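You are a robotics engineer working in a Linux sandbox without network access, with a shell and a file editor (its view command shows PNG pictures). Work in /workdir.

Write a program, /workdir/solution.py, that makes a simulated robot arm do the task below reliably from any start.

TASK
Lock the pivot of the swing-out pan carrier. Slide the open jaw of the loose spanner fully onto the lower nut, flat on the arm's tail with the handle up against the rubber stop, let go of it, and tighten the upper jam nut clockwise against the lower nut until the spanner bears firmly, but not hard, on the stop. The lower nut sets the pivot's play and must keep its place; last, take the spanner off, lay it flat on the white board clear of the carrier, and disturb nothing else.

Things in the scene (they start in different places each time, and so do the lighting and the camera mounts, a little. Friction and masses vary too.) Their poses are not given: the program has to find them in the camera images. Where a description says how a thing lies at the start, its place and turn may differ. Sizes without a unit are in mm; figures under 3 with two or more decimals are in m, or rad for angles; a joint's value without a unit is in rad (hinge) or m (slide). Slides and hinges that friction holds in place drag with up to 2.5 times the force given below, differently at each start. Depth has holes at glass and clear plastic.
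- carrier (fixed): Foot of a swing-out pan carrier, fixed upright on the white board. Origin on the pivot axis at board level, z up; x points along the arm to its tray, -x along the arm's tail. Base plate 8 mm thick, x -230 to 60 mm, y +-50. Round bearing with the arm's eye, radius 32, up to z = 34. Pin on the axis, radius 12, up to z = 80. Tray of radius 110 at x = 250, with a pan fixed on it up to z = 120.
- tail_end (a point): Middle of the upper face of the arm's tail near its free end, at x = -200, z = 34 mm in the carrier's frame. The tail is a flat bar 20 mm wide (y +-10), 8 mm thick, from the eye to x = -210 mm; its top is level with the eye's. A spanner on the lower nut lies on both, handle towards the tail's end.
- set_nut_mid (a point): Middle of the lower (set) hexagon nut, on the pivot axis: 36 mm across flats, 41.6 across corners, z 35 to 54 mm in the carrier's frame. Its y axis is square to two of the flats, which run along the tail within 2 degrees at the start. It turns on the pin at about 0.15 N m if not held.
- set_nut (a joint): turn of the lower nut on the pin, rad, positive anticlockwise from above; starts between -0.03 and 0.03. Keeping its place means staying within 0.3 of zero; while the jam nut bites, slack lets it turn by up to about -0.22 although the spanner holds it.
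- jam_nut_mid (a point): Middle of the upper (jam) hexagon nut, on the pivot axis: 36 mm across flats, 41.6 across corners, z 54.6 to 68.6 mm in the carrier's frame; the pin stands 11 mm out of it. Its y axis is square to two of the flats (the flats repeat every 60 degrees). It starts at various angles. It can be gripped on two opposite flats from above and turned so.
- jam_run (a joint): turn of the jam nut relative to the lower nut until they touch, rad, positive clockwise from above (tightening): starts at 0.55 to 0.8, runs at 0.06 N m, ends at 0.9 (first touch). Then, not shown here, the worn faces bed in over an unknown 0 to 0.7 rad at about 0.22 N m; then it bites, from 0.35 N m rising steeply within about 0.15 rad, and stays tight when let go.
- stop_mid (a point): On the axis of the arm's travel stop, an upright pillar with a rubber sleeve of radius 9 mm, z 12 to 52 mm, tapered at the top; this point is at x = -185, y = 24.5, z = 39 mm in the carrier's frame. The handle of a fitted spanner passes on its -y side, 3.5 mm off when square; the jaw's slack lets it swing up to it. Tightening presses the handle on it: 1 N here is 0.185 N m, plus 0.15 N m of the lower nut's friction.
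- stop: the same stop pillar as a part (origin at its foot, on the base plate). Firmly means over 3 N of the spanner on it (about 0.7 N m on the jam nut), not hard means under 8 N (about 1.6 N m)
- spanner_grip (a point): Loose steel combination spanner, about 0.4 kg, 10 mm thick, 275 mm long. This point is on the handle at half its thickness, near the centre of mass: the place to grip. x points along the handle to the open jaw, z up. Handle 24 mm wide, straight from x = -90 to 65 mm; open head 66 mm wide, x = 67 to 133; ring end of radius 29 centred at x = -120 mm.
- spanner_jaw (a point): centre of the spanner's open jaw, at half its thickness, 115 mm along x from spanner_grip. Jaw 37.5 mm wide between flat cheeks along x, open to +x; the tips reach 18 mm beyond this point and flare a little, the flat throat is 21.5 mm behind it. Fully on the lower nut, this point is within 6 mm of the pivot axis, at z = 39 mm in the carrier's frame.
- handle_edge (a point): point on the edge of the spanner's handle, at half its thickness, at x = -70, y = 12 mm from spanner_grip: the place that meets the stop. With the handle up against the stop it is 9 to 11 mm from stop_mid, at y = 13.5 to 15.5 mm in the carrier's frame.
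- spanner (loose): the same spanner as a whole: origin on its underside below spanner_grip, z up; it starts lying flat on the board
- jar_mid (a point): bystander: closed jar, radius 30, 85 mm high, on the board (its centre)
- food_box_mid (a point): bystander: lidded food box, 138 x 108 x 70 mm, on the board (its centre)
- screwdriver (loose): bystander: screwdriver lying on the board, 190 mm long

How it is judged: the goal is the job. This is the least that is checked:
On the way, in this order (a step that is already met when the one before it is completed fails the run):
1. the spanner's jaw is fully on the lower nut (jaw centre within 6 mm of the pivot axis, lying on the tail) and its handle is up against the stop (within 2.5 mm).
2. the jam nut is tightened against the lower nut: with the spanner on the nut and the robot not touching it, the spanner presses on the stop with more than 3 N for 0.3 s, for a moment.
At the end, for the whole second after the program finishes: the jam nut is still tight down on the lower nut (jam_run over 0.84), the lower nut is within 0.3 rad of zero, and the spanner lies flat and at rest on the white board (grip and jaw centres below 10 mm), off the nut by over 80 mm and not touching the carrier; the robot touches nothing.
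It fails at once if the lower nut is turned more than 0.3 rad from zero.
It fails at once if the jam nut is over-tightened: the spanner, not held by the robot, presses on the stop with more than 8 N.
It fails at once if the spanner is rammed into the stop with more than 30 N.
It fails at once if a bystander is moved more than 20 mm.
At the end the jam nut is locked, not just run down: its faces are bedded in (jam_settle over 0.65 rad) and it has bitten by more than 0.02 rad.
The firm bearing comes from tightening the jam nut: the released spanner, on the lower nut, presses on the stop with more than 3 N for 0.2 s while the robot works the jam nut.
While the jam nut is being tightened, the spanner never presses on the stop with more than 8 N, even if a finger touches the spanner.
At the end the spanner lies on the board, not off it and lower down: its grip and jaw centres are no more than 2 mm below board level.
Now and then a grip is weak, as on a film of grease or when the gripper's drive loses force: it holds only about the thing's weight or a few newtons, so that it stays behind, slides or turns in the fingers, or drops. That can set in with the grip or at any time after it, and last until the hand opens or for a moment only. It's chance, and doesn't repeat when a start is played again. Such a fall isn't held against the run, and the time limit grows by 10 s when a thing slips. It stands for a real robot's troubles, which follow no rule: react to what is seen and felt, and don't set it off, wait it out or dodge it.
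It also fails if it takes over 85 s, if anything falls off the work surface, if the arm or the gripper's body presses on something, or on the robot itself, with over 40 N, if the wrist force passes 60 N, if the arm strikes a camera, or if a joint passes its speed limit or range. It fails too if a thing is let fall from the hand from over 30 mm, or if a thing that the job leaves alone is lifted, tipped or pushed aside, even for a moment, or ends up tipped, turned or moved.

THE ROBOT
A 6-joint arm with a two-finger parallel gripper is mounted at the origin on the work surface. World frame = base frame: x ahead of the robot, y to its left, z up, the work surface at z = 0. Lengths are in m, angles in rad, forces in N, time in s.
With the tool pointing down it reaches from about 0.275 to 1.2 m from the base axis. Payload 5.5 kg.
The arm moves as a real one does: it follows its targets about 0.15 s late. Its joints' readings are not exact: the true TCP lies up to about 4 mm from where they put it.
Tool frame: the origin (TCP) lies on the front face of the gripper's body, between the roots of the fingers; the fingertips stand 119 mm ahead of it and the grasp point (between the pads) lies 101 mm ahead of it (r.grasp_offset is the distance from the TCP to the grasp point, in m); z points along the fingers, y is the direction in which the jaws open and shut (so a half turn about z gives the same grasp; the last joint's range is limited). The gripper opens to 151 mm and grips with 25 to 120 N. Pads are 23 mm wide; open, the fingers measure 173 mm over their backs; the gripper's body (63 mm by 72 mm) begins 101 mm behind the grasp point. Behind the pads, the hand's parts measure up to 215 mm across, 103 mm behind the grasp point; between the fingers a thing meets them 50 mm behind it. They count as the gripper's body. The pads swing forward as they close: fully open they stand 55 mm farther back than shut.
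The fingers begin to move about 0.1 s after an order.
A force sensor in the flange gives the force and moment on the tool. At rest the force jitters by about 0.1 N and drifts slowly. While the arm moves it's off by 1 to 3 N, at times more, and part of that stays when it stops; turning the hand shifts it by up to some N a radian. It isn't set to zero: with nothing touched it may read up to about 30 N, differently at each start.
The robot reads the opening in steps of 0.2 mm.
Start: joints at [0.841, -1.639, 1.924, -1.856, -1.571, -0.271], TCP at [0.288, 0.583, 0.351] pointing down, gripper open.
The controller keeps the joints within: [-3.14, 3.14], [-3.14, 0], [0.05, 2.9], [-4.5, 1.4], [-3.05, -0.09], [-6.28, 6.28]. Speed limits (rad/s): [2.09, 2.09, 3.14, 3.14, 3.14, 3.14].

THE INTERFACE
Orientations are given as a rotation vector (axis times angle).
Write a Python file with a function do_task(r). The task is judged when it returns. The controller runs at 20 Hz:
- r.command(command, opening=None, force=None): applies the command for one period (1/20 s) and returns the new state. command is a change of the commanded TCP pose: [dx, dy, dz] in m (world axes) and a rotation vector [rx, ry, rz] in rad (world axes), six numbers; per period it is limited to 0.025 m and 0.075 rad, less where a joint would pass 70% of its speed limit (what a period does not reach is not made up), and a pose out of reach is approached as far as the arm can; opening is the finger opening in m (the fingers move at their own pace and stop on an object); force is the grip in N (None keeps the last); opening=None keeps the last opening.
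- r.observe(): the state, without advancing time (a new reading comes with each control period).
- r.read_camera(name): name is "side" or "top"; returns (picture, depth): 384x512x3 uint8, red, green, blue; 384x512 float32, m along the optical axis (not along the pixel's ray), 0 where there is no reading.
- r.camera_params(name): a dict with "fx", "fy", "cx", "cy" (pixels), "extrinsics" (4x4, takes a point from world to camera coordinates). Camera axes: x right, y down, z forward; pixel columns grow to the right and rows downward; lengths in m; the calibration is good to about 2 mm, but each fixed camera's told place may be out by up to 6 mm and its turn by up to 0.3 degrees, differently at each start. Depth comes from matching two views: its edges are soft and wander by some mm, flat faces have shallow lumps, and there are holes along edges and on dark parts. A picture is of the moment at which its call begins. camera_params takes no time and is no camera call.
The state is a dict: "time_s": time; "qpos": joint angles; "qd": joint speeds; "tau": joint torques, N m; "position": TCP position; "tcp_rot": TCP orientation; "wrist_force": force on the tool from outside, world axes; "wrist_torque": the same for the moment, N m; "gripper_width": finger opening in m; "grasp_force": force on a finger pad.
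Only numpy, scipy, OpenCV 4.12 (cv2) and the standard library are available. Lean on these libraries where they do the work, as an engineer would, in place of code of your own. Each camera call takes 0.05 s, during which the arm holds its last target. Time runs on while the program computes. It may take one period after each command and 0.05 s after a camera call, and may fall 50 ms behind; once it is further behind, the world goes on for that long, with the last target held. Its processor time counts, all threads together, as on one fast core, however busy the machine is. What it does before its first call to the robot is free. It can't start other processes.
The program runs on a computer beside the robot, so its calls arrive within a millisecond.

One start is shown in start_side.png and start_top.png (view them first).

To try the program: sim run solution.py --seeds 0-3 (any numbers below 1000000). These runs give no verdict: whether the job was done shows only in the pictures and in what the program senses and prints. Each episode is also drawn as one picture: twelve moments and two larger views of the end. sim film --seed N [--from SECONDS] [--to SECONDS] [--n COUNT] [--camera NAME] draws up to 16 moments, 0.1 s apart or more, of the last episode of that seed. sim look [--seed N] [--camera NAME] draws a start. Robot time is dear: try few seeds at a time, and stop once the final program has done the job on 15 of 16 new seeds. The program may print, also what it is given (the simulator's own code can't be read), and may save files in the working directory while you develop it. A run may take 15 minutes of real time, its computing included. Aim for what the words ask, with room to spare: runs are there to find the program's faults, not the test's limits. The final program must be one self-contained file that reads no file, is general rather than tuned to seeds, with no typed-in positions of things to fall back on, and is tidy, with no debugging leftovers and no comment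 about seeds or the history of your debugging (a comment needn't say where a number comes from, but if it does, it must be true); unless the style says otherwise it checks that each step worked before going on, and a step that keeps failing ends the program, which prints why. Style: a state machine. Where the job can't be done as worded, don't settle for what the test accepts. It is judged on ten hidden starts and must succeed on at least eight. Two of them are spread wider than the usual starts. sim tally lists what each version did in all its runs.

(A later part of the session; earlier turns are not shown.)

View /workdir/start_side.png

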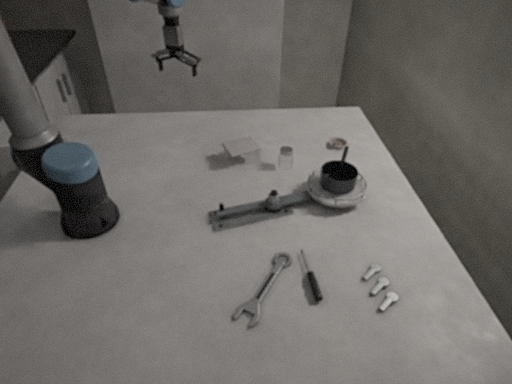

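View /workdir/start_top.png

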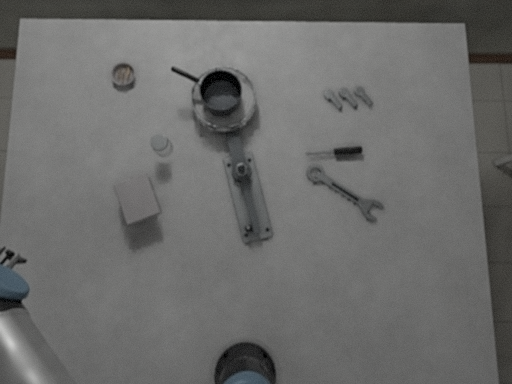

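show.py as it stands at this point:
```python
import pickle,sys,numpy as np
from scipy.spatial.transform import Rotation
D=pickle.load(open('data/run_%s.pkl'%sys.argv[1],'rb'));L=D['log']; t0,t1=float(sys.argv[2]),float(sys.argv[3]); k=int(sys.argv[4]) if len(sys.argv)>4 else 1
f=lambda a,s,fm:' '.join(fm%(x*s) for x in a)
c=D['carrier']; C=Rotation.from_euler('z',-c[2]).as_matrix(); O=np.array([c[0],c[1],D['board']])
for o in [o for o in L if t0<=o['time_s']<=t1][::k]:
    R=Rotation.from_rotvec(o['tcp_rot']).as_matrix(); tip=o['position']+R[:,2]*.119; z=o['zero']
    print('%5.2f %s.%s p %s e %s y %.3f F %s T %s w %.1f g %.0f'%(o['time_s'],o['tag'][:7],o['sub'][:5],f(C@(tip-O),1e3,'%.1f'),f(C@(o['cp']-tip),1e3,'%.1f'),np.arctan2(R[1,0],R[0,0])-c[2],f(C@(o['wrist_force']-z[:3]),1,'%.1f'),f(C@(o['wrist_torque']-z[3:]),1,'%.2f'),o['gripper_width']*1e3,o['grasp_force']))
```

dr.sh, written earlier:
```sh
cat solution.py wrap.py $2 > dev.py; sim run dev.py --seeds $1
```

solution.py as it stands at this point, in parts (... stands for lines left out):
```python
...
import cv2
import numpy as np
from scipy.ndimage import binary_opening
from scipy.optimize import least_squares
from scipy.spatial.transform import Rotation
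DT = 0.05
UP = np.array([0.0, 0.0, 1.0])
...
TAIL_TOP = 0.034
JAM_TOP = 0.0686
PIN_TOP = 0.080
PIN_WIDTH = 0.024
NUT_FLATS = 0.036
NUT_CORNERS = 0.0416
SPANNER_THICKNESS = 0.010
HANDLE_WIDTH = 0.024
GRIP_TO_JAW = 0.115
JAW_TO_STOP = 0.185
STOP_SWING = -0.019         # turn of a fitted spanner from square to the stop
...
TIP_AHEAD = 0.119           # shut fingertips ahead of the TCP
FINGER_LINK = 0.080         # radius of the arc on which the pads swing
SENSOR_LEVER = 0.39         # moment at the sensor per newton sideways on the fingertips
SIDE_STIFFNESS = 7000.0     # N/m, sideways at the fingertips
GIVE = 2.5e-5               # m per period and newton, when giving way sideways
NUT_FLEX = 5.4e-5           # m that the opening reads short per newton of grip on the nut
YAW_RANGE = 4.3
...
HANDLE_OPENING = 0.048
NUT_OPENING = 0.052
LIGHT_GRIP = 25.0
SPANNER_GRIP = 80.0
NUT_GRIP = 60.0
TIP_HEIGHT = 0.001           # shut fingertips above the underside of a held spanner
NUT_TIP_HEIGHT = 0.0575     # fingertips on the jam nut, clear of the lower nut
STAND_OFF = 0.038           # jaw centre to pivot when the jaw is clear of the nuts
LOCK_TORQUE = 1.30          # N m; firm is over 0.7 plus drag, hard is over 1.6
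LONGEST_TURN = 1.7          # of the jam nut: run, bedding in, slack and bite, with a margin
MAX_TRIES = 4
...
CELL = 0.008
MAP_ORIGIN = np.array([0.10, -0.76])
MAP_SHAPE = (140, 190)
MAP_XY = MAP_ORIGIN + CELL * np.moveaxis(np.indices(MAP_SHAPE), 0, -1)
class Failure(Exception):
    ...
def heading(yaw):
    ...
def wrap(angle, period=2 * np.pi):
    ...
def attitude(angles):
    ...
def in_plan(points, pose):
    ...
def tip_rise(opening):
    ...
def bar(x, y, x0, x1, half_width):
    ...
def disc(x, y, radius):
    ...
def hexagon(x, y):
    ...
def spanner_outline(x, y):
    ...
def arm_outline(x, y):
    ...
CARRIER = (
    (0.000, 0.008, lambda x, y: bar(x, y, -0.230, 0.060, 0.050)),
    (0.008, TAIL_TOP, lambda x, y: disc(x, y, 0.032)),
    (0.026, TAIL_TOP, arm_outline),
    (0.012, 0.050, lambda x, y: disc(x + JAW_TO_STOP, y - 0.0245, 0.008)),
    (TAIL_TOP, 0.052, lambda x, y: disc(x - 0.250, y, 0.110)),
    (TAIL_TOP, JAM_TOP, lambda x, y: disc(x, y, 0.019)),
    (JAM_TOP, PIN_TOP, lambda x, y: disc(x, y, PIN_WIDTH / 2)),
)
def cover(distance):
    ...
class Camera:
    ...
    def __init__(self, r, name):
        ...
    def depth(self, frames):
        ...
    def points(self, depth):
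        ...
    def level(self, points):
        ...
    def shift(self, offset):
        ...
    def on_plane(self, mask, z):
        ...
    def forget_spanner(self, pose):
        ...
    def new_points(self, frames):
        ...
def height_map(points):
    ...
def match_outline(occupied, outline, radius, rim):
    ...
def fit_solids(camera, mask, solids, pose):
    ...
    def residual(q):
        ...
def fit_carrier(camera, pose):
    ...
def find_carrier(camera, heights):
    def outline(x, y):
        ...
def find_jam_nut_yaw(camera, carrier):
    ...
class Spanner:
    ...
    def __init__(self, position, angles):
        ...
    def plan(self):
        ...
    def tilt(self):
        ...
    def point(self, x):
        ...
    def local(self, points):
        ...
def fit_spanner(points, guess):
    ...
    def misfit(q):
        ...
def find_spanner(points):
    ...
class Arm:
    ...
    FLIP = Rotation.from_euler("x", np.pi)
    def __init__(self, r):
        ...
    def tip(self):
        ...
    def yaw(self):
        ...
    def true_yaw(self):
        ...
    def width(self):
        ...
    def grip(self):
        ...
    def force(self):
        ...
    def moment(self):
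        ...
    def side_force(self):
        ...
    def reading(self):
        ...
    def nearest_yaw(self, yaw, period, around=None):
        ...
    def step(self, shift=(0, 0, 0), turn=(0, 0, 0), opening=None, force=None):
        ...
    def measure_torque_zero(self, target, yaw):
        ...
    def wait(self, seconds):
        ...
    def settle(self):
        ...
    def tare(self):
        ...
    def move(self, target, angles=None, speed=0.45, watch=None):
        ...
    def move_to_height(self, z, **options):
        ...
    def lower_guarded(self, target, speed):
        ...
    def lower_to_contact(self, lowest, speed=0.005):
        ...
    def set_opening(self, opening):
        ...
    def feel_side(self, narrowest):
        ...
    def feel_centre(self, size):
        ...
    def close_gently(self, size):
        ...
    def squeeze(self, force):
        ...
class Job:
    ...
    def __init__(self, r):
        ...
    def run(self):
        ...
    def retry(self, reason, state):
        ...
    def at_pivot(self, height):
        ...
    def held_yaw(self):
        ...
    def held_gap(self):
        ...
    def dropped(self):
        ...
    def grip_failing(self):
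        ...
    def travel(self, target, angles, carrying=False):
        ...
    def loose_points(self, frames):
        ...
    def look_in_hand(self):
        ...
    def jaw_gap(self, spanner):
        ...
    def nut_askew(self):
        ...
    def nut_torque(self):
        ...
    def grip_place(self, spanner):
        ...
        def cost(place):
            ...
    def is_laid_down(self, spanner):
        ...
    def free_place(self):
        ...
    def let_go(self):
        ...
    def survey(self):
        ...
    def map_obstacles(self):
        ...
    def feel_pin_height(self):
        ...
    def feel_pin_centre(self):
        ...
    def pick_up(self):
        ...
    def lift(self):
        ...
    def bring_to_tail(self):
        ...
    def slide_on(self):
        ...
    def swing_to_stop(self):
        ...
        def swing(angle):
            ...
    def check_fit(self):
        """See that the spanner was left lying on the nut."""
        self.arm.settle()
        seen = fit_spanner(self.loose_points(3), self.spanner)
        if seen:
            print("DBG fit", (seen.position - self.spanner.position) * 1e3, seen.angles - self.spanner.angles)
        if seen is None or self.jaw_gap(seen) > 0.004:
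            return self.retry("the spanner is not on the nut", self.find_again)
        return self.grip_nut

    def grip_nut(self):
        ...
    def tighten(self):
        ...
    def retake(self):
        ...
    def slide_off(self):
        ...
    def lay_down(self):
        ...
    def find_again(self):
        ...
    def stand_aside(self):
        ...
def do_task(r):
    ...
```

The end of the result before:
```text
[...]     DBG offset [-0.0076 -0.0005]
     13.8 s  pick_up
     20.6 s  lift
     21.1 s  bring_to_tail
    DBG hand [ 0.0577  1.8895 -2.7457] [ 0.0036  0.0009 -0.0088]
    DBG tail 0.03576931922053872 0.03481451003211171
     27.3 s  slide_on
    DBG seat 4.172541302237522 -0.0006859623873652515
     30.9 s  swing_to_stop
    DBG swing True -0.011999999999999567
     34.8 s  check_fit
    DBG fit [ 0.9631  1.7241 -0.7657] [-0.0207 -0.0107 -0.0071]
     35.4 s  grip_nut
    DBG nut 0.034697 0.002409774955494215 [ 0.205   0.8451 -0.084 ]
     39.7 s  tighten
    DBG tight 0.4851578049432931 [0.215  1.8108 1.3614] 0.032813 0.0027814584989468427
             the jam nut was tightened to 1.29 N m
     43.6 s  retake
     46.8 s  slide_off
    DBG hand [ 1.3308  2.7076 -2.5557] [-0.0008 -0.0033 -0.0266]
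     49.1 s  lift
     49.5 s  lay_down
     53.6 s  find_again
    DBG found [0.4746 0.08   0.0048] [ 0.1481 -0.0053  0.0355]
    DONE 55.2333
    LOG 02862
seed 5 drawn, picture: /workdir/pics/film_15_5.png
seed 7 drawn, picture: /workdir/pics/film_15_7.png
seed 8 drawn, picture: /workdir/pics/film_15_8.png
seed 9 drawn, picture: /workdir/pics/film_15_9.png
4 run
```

```bash
cd /workdir; sed -i 's/self.jaw_gap(seen) > 0.004/self.jaw_gap(seen) > 0.006/' solution.py
cat > inj.py <<'E'
CASES=CASE_LIST
def _main(j):
    orig=j.bring_to_tail; todo=list(CASES)
    def bring_to_tail():
        if not todo: return orig()
        x,y,t=todo.pop(0); a=j.arm; c=j.carrier[2]
        p=j.at_pivot(0.001)+x*heading(c)+y*heading(c+np.pi/2)
        j.travel(p,[a.nearest_yaw(c+t+j.hold_yaw,2*np.pi),0,0],carrying=True); a.move(p+.06*UP); a.tare(); a.lower_guarded(p,.04); print('INJECT',x,y,t,a.tip[2])
        return j.find_again
    j.bring_to_tail=bring_to_tail
    j.grip_nut=lambda:None
    j.run()
E
sed 's/CASE_LIST/[(-.12,-.05,1.2),(-.14,-.04,.1)]/' inj.py > i1.py; sh dr.sh 10 i1.py
sed 's/CASE_LIST/[(-.10,.04,2.4),(-.17,-.03,-.45)]/' inj.py > i2.py; sh dr.sh 11 i2.py
```

```text
seed 10: ran (58.73 s, 0.53 s of it while the program computed)
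  peaks (forces smoothed over 0.04 s; joint_speed as a share of its limit): {'wrist_N': 58.25, 'joint_speed': 0.64}
  printed:
      0.0 s  survey
      1.2 s  feel_pin_height
      6.0 s  feel_pin_centre
    DBG offset [-0.0038  0.0087]
     13.7 s  pick_up
     20.0 s  lift
     20.4 s  bring_to_tail
    INJECT -0.12 -0.05 1.2 0.03444332845245067
     25.8 s  find_again
    DBG found [ 0.5912 -0.0655  0.0303] [ 0.9694 -0.1749  0.0537]
     27.3 s  pick_up
     30.4 s  lift
             the grip is weak
     30.6 s  find_again
    DBG found [ 0.5898 -0.0653  0.0306] [ 0.963  -0.176   0.0699]
     32.0 s  pick_up
     35.0 s  lift
     35.5 s  bring_to_tail
    INJECT -0.14 -0.04 0.1 0.03699763011492706
     39.2 s  find_again
    DBG found [ 0.5668 -0.0626  0.022 ] [-0.1085 -0.1109  0.1404]
     40.6 s  pick_up
     43.9 s  lift
     44.3 s  bring_to_tail
    DBG hand [ 0.3465  2.7481 -1.5532] [-0.0135 -0.007   0.0073]
    DBG tail 0.03532008057734798 0.03480961376153664
     49.4 s  slide_on
    DBG seat 5.000138208069145 0.00014992798373781563
     53.0 s  swing_to_stop
    DBG swing True -0.009500000000005393
     56.8 s  check_fit
    DBG fit [-0.2398  1.5762 -0.9689] [-0.0255 -0.0162 -0.0419]
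     57.4 s  <lambda>
    DONE 57.3583
    LOG 37100
seed 10 drawn, picture: /workdir/pics/film_16_10.png
1 run
seed 11: stopped at 23.33 s: the force at the wrist passed 60 N (23.33 s, 0.32 s of it while the program computed)
  peaks (forces smoothed over 0.04 s; joint_speed as a share of its limit): {'wrist_N': 60.71, 'joint_speed': 0.43}
  printed:
      0.0 s  survey
      1.1 s  feel_pin_height
      5.3 s  feel_pin_centre
    DBG offset [0.0016 0.0022]
     13.8 s  pick_up
     20.3 s  lift
     20.8 s  bring_to_tail
seed 11 drawn, picture: /workdir/pics/film_17_11.png
1 run
```

```bash
cd /workdir; python3 - <<'E'
import pickle,numpy as np,glob,os
for f in sorted(glob.glob('data/run_*'),key=os.path.getmtime)[-2:]:
    L=pickle.load(open(f,'rb'))['log']; F=np.array([np.linalg.norm(o['wrist_force']-o['zero'][:3]) for o in L]); print(f,[(round(o['time_s'],2),o['tag'],o['sub'],int(x)) for o,x in zip(L,F) if x>22])
E
python3 show.py 37100 25.4 26; python3 show.py 37100 29.3 30.7;python3 show.py 37100 38.8 39.4;  python3 show.py 37100 42.8 44.3; sim film --seed 10 --from 26.5 --to 45 --n 12
```

```text
data/run_41250.pkl []
data/run_37100.pkl [(19.11, 'pick_up', 'lower_to_contact', 22), (39.06, 'bring_to_tail', 'lower_guarded', 38), (39.11, 'bring_to_tail', 'lower_guarded', 67), (39.16, 'bring_to_tail', 'lower_guarded', 22)]
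25.41 bring_t.lower p -120.4 -49.9 46.9 e 0.4 -0.1 -5.0 y -1.942 F -0.3 -0.1 -0.4 T -0.00 -0.01 0.00 w 17.1 g 84
25.46 bring_t.lower p -120.4 -49.9 44.9 e 0.4 -0.1 -5.1 y -1.942 F -0.2 -0.2 0.3 T -0.01 -0.00 0.01 w 17.1 g 84
25.51 bring_t.lower p -120.4 -49.9 43.0 e 0.4 -0.1 -5.1 y -1.942 F -0.6 -0.4 0.2 T -0.01 -0.01 0.01 w 17.1 g 84
25.56 bring_t.lower p -120.4 -49.9 41.0 e 0.4 -0.1 -5.1 y -1.942 F -0.4 -0.4 -0.6 T -0.00 -0.00 -0.00 w 17.1 g 84
25.61 bring_t.lower p -120.4 -49.9 39.1 e 0.4 -0.1 -5.1 y -1.942 F 0.2 -0.2 -0.2 T -0.00 0.00 0.00 w 17.1 g 84
25.66 bring_t.lower p -120.4 -49.9 37.1 e 0.4 -0.1 -5.1 y -1.942 F -0.6 0.0 -0.2 T -0.01 0.00 0.00 w 17.1 g 84
25.71 bring_t.lower p -120.3 -50.0 35.2 e 0.3 -0.0 -5.2 y -1.942 F -3.1 -1.1 9.8 T 0.18 0.63 0.07 w 17.1 g 85
25.76 bring_t.lower p -119.8 -50.0 34.0 e -0.5 0.0 5.2 y -1.942 F -3.7 -1.5 16.5 T 0.43 1.09 0.15 w 17.1 g 86
25.81 bring_t.lower p -119.8 -50.0 34.6 e -0.4 0.0 1.6 y -1.942 F -1.9 0.7 11.2 T 0.78 0.50 0.08 w 17.1 g 85
25.86 find_ag.let_g p -119.8 -50.0 35.6 e -0.4 0.0 0.6 y -1.942 F 0.4 0.3 2.9 T 0.15 -0.24 -0.02 w 17.1 g 84
25.91 find_ag.let_g p -120.1 -50.0 35.9 e -0.1 0.0 0.3 y -1.942 F -0.8 -0.2 0.2 T -0.01 -0.05 -0.00 w 17.1 g 84
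25.96 find_ag.let_g p -120.4 -50.0 35.9 e 0.2 -0.0 0.4 y -1.942 F -0.8 -0.1 0.4 T -0.08 0.12 0.00 w 23.5 g 9
29.31 pick_up.lower p -120.7 -49.9 34.8 e 0.0 0.5 -2.6 y -1.960 F -0.2 -0.3 0.2 T 0.02 0.00 0.00 w 48.0 g 0
29.36 pick_up.lower p -120.7 -49.7 33.9 e 0.0 0.5 -2.6 y -1.960 F -0.1 -0.2 0.4 T 0.02 -0.01 0.01 w 48.0 g 0
29.41 pick_up.lower p -120.7 -49.6 33.0 e 0.0 0.5 -2.6 y -1.960 F -0.0 -0.0 0.4 T 0.02 0.01 0.01 w 48.0 g 0
29.46 pick_up.lower p -120.6 -49.4 32.1 e 0.0 0.5 -2.7 y -1.960 F 0.1 0.1 -0.1 T 0.01 -0.00 0.01 w 48.0 g 0
29.51 pick_up.lower p -120.6 -49.2 31.2 e 0.0 0.5 -2.6 y -1.960 F 0.2 0.2 0.3 T 0.02 0.00 0.01 w 48.0 g 0
29.56 pick_up.lower p -120.6 -49.0 30.2 e 0.0 0.5 -2.5 y -1.960 F 0.1 0.1 0.2 T 0.01 -0.01 0.01 w 48.0 g 0
29.61 pick_up.lower p -120.6 -48.9 29.3 e 0.0 0.4 -2.3 y -1.960 F 0.3 -0.0 0.1 T 0.01 -0.01 0.01 w 48.0 g 0
29.66 pick_up.lower p -120.6 -48.7 28.4 e 0.0 0.4 -1.9 y -1.960 F -0.3 -0.1 -0.1 T 0.02 -0.00 0.01 w 48.0 g 0
29.71 pick_up.lower p -120.6 -48.6 27.7 e 0.0 0.3 -1.3 y -1.960 F -0.1 -0.3 -0.1 T 0.01 -0.00 0.01 w 48.0 g 0
29.76 pick_up.step p -120.6 -48.5 27.2 e 0.0 0.1 -0.8 y -1.960 F -0.1 -0.4 -0.1 T 0.02 -0.00 0.02 w 48.0 g 0
29.81 pick_up.wait p -120.6 -48.4 26.8 e 0.0 0.1 -0.5 y -1.960 F -0.1 -0.1 0.1 T 0.02 -0.01 0.01 w 48.0 g 0
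29.86 pick_up.wait p -120.6 -48.4 26.6 e 0.0 0.1 -0.2 y -1.960 F -0.0 0.1 -0.4 T 0.01 -0.01 0.01 w 41.6 g 0
29.91 pick_up.wait p -120.6 -48.4 26.5 e 0.0 0.0 -0.1 y -1.960 F -0.1 -0.3 -0.5 T 0.01 -0.01 0.01 w 33.8 g 0
29.96 pick_up.wait p -120.6 -48.4 26.4 e 0.0 0.0 -0.1 y -1.960 F 1.5 -1.2 0.5 T -0.55 -1.27 -0.19 w 25.7 g 3
30.01 pick_up.wait p -120.2 -48.5 26.8 e -0.4 0.2 -0.4 y -1.960 F 0.0 -1.1 4.2 T -0.11 -0.08 -0.07 w 22.3 g 25
30.06 pick_up.wait p -120.2 -48.5 26.7 e -0.4 0.2 -0.3 y -1.960 F 0.1 -1.5 4.1 T -0.12 0.02 -0.04 w 22.3 g 25
30.11 pick_up.squee p -119.4 -48.8 27.4 e -1.2 0.5 -1.0 y -1.960 F -0.7 -1.9 10.5 T 0.09 0.19 0.04 w 17.6 g 84
30.16 pick_up.squee p -119.4 -48.8 27.4 e -1.2 0.4 -1.0 y -1.960 F -0.1 -2.2 11.8 T -0.06 -0.07 -0.01 w 17.6 g 84
30.21 pick_up.squee p -119.4 -48.8 27.4 e -1.2 0.5 -1.0 y -1.960 F -0.3 -2.2 12.0 T -0.03 -0.06 -0.01 w 17.6 g 84
30.26 pick_up.squee p -119.4 -48.8 27.4 e -1.2 0.5 -1.0 y -1.960 F -0.3 -2.4 11.7 T -0.04 -0.06 -0.01 w 17.6 g 84
30.31 pick_up.squee p -119.4 -48.8 27.4 e -1.2 0.4 -1.0 y -1.960 F -0.0 -2.3 12.1 T -0.04 -0.07 -0.01 w 17.6 g 84
30.36 pick_up.squee p -119.5 -48.8 27.3 e -1.1 0.4 -1.0 y -1.960 F -0.4 -2.1 11.3 T 0.01 0.12 0.19 w 17.6 g 84
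30.41 lift.move p -119.5 -48.8 27.4 e -1.1 0.4 -0.2 y -1.960 F -0.1 -2.3 10.5 T -0.05 -0.08 0.08 w 17.6 g 84
30.46 lift.move p -120.0 -48.6 27.2 e -0.6 0.3 2.1 y -1.960 F 0.9 -1.2 0.6 T -0.34 -0.27 -0.10 w 22.5 g 23
30.51 lift.lower p -120.4 -48.5 27.5 e -0.2 0.1 0.8 y -1.960 F 0.5 -0.0 -1.9 T -0.23 -0.07 -0.02 w 22.5 g 23
30.56 lift.lower p -120.6 -48.4 27.9 e -0.0 0.1 -0.5 y -1.960 F 0.8 -0.2 -1.4 T -0.18 -0.14 -0.03 w 22.5 g 22
30.61 find_ag.let_g p -120.5 -48.4 27.9 e -0.1 0.1 -0.6 y -1.960 F 0.5 -0.7 -0.6 T -0.17 -0.17 -0.03 w 22.5 g 23
30.66 find_ag.let_g p -120.5 -48.4 27.8 e -0.1 0.1 -0.4 y -1.960 F -0.3 -0.3 1.8 T 0.02 0.12 0.02 w 22.5 g 23
38.81 bring_t.lower p -140.2 -40.0 45.7 e 0.2 -0.0 -5.1 y 3.242 F -1.5 -1.4 -1.8 T -0.42 0.92 -0.07 w 17.3 g 85
38.86 bring_t.lower p -140.0 -40.0 44.0 e -0.0 0.0 -5.3 y 3.242 F -1.8 -1.0 -0.2 T -0.30 0.71 -0.05 w 17.3 g 85
38.91 bring_t.lower p -139.8 -40.0 42.2 e -0.2 0.0 -5.4 y 3.242 F -1.2 -0.8 -0.6 T -0.32 0.55 -0.03 w 17.3 g 85
38.96 bring_t.lower p -139.7 -40.0 40.4 e -0.3 -0.0 -5.6 y 3.242 F -0.2 -0.1 0.1 T -0.07 0.01 -0.04 w 17.3 g 85
39.01 bring_t.lower p -139.5 -40.0 38.6 e -0.5 -0.0 -5.7 y 3.242 F 0.3 -0.3 0.3 T -0.04 -0.11 -0.06 w 17.3 g 85
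39.06 bring_t.lower p -139.3 -40.0 36.9 e -0.7 0.0 -5.9 y 3.242 F -13.6 0.4 36.4 T 0.66 5.25 0.03 w 17.3 g 90
39.11 bring_t.lower p -138.6 -40.2 36.4 e -0.7 0.2 4.6 y 3.242 F -27.2 -0.1 62.0 T 0.74 10.89 0.09 w 17.3 g 93
39.16 bring_t.lower p -138.6 -40.3 37.2 e -0.7 0.3 0.7 y 3.242 F -10.5 -2.2 19.8 T -0.51 4.17 0.04 w 17.3 g 88
39.21 find_ag.let_g p -138.8 -40.2 37.8 e -0.5 0.2 0.1 y 3.242 F -2.8 -1.7 2.8 T -0.60 1.18 -0.03 w 17.3 g 85
39.26 find_ag.let_g p -138.9 -40.2 38.0 e -0.4 0.1 -0.0 y 3.242 F -1.7 -1.5 -0.3 T -0.47 0.65 -0.09 w 17.3 g 85
39.31 find_ag.let_g p -139.2 -40.1 37.9 e -0.1 0.1 0.0 y 3.242 F 0.4 -1.0 -6.3 T -0.51 0.65 -0.12 w 23.7 g 8
39.36 find_ag.let_g p -139.3 -40.0 37.9 e 0.0 -0.0 0.0 y 3.242 F 0.7 -0.8 -4.1 T -0.44 0.58 -0.09 w 31.6 g 0
42.81 pick_up.lower p -145.5 -52.1 26.6 e 0.2 0.4 -2.6 y 3.245 F -0.1 0.4 0.2 T 0.01 0.00 -0.00 w 48.0 g 0
42.86 pick_up.lower p -145.4 -51.9 25.7 e 0.2 0.4 -2.6 y 3.245 F 0.1 -0.0 0.3 T 0.01 -0.00 0.00 w 48.0 g 0
42.91 pick_up.lower p -145.3 -51.8 24.7 e 0.2 0.4 -2.6 y 3.245 F -0.3 -0.5 -0.2 T 0.01 -0.01 0.00 w 48.0 g 0
42.96 pick_up.lower p -145.3 -51.7 23.8 e 0.3 0.4 -2.6 y 3.245 F -0.1 -0.1 0.4 T 0.00 -0.01 0.00 w 48.0 g 0
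43.01 pick_up.lower p -145.1 -51.5 22.9 e 0.2 0.4 -2.7 y 3.245 F -0.1 -0.2 0.4 T 0.01 -0.01 -0.00 w 48.0 g 0
43.06 pick_up.lower p -145.1 -51.3 21.9 e 0.2 0.4 -2.5 y 3.245 F -0.3 0.1 0.4 T 0.01 -0.01 -0.00 w 48.0 g 0
43.11 pick_up.lower p -144.9 -51.2 21.0 e 0.2 0.4 -2.3 y 3.245 F -0.4 0.3 0.2 T 0.01 -0.00 0.00 w 48.0 g 0
43.16 pick_up.lower p -144.9 -51.1 20.2 e 0.2 0.3 -1.9 y 3.245 F 0.1 0.1 0.1 T 0.01 -0.00 -0.01 w 48.0 g 0
43.21 pick_up.lower p -144.8 -51.0 19.4 e 0.1 0.2 -1.3 y 3.245 F 0.3 0.4 -0.1 T 0.01 0.01 -0.00 w 48.0 g 0
43.26 pick_up.step p -144.8 -50.9 18.9 e 0.1 0.1 -0.8 y 3.245 F 0.2 -0.3 -0.1 T 0.01 0.00 -0.01 w 48.0 g 0
43.31 pick_up.wait p -144.8 -50.8 18.5 e 0.1 0.0 -0.4 y 3.245 F 0.2 0.1 0.1 T 0.01 0.01 -0.01 w 48.0 g 0
43.36 pick_up.wait p -144.7 -50.8 18.3 e 0.1 0.0 -0.2 y 3.245 F 0.1 -0.0 0.1 T 0.00 -0.00 -0.01 w 41.6 g 0
43.41 pick_up.wait p -144.7 -50.8 18.2 e 0.0 0.0 -0.1 y 3.245 F 0.2 -0.1 0.0 T 0.01 -0.00 -0.00 w 33.8 g 0
43.46 pick_up.wait p -144.7 -50.9 18.2 e 0.0 0.1 -0.1 y 3.245 F -0.8 -4.8 -0.7 T -1.41 0.22 -0.12 w 25.7 g 1
43.51 pick_up.wait p -144.5 -50.9 18.3 e -0.2 0.1 -0.2 y 3.245 F -0.4 -1.7 3.7 T -0.36 0.11 -0.31 w 22.3 g 26
43.56 pick_up.wait p -144.4 -51.0 18.4 e -0.2 0.2 -0.3 y 3.245 F -0.6 -1.5 3.3 T -0.23 0.18 -0.25 w 22.3 g 25
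43.61 pick_up.squee p -143.7 -51.2 19.0 e -1.0 0.4 -0.9 y 3.245 F -1.6 -2.9 10.0 T -0.38 0.28 -0.30 w 17.4 g 84
43.66 pick_up.squee p -143.6 -51.3 19.0 e -1.0 0.5 -0.9 y 3.245 F -1.4 -2.7 11.6 T -0.28 0.13 -0.32 w 17.4 g 84
43.71 pick_up.squee p -143.7 -51.2 19.0 e -1.0 0.5 -0.9 y 3.245 F -1.3 -2.5 11.6 T -0.27 0.14 -0.32 w 17.4 g 84
43.76 pick_up.squee p -143.6 -51.3 19.0 e -1.0 0.5 -0.9 y 3.245 F -1.1 -2.6 11.5 T -0.27 0.13 -0.31 w 17.4 g 84
43.81 pick_up.squee p -143.7 -51.2 19.0 e -1.0 0.4 -0.9 y 3.245 F -1.2 -2.7 11.6 T -0.26 0.13 -0.32 w 17.4 g 84
43.86 pick_up.squee p -143.7 -51.2 19.0 e -1.0 0.5 -0.9 y 3.245 F -1.5 -2.8 11.4 T -0.27 0.14 -0.31 w 17.4 g 84
43.91 lift.move p -143.7 -51.3 19.0 e -1.0 0.5 -0.1 y 3.245 F -0.8 -2.6 10.3 T -0.33 -0.05 -0.35 w 17.4 g 84
43.96 lift.move p -143.8 -51.2 19.1 e -0.9 0.4 1.9 y 3.245 F 0.6 -2.3 4.1 T -0.60 -0.35 -0.38 w 17.4 g 83
44.01 lift.move p -144.3 -51.1 19.6 e -0.4 0.3 4.3 y 3.245 F 0.2 -1.5 -3.2 T -0.69 -0.01 -0.21 w 17.3 g 83
44.06 lift.move p -144.9 -50.8 20.5 e 0.2 0.0 6.2 y 3.245 F -0.6 0.1 -5.9 T -0.24 0.20 -0.00 w 17.3 g 84
44.11 lift.move p -145.2 -50.7 22.3 e 0.5 -0.1 7.2 y 3.245 F -0.4 -0.2 -5.4 T -0.24 0.17 0.00 w 17.3 g 84
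44.16 lift.move p -145.1 -50.7 24.7 e 0.4 -0.1 7.6 y 3.245 F -0.1 0.2 -4.7 T -0.25 0.14 -0.01 w 17.3 g 84
44.21 lift.move p -145.2 -50.7 27.2 e 0.5 -0.1 7.9 y 3.245 F 0.1 0.0 -4.4 T -0.24 0.13 -0.00 w 17.3 g 84
44.26 lift.move p -145.1 -50.7 30.0 e 0.4 -0.1 7.3 y 3.245 F -0.2 -0.6 -4.4 T -0.25 0.13 -0.00 w 17.3 g 84
picture: /workdir/pics/part_0_10.png
```

View /workdir/pics/part_0_10.png

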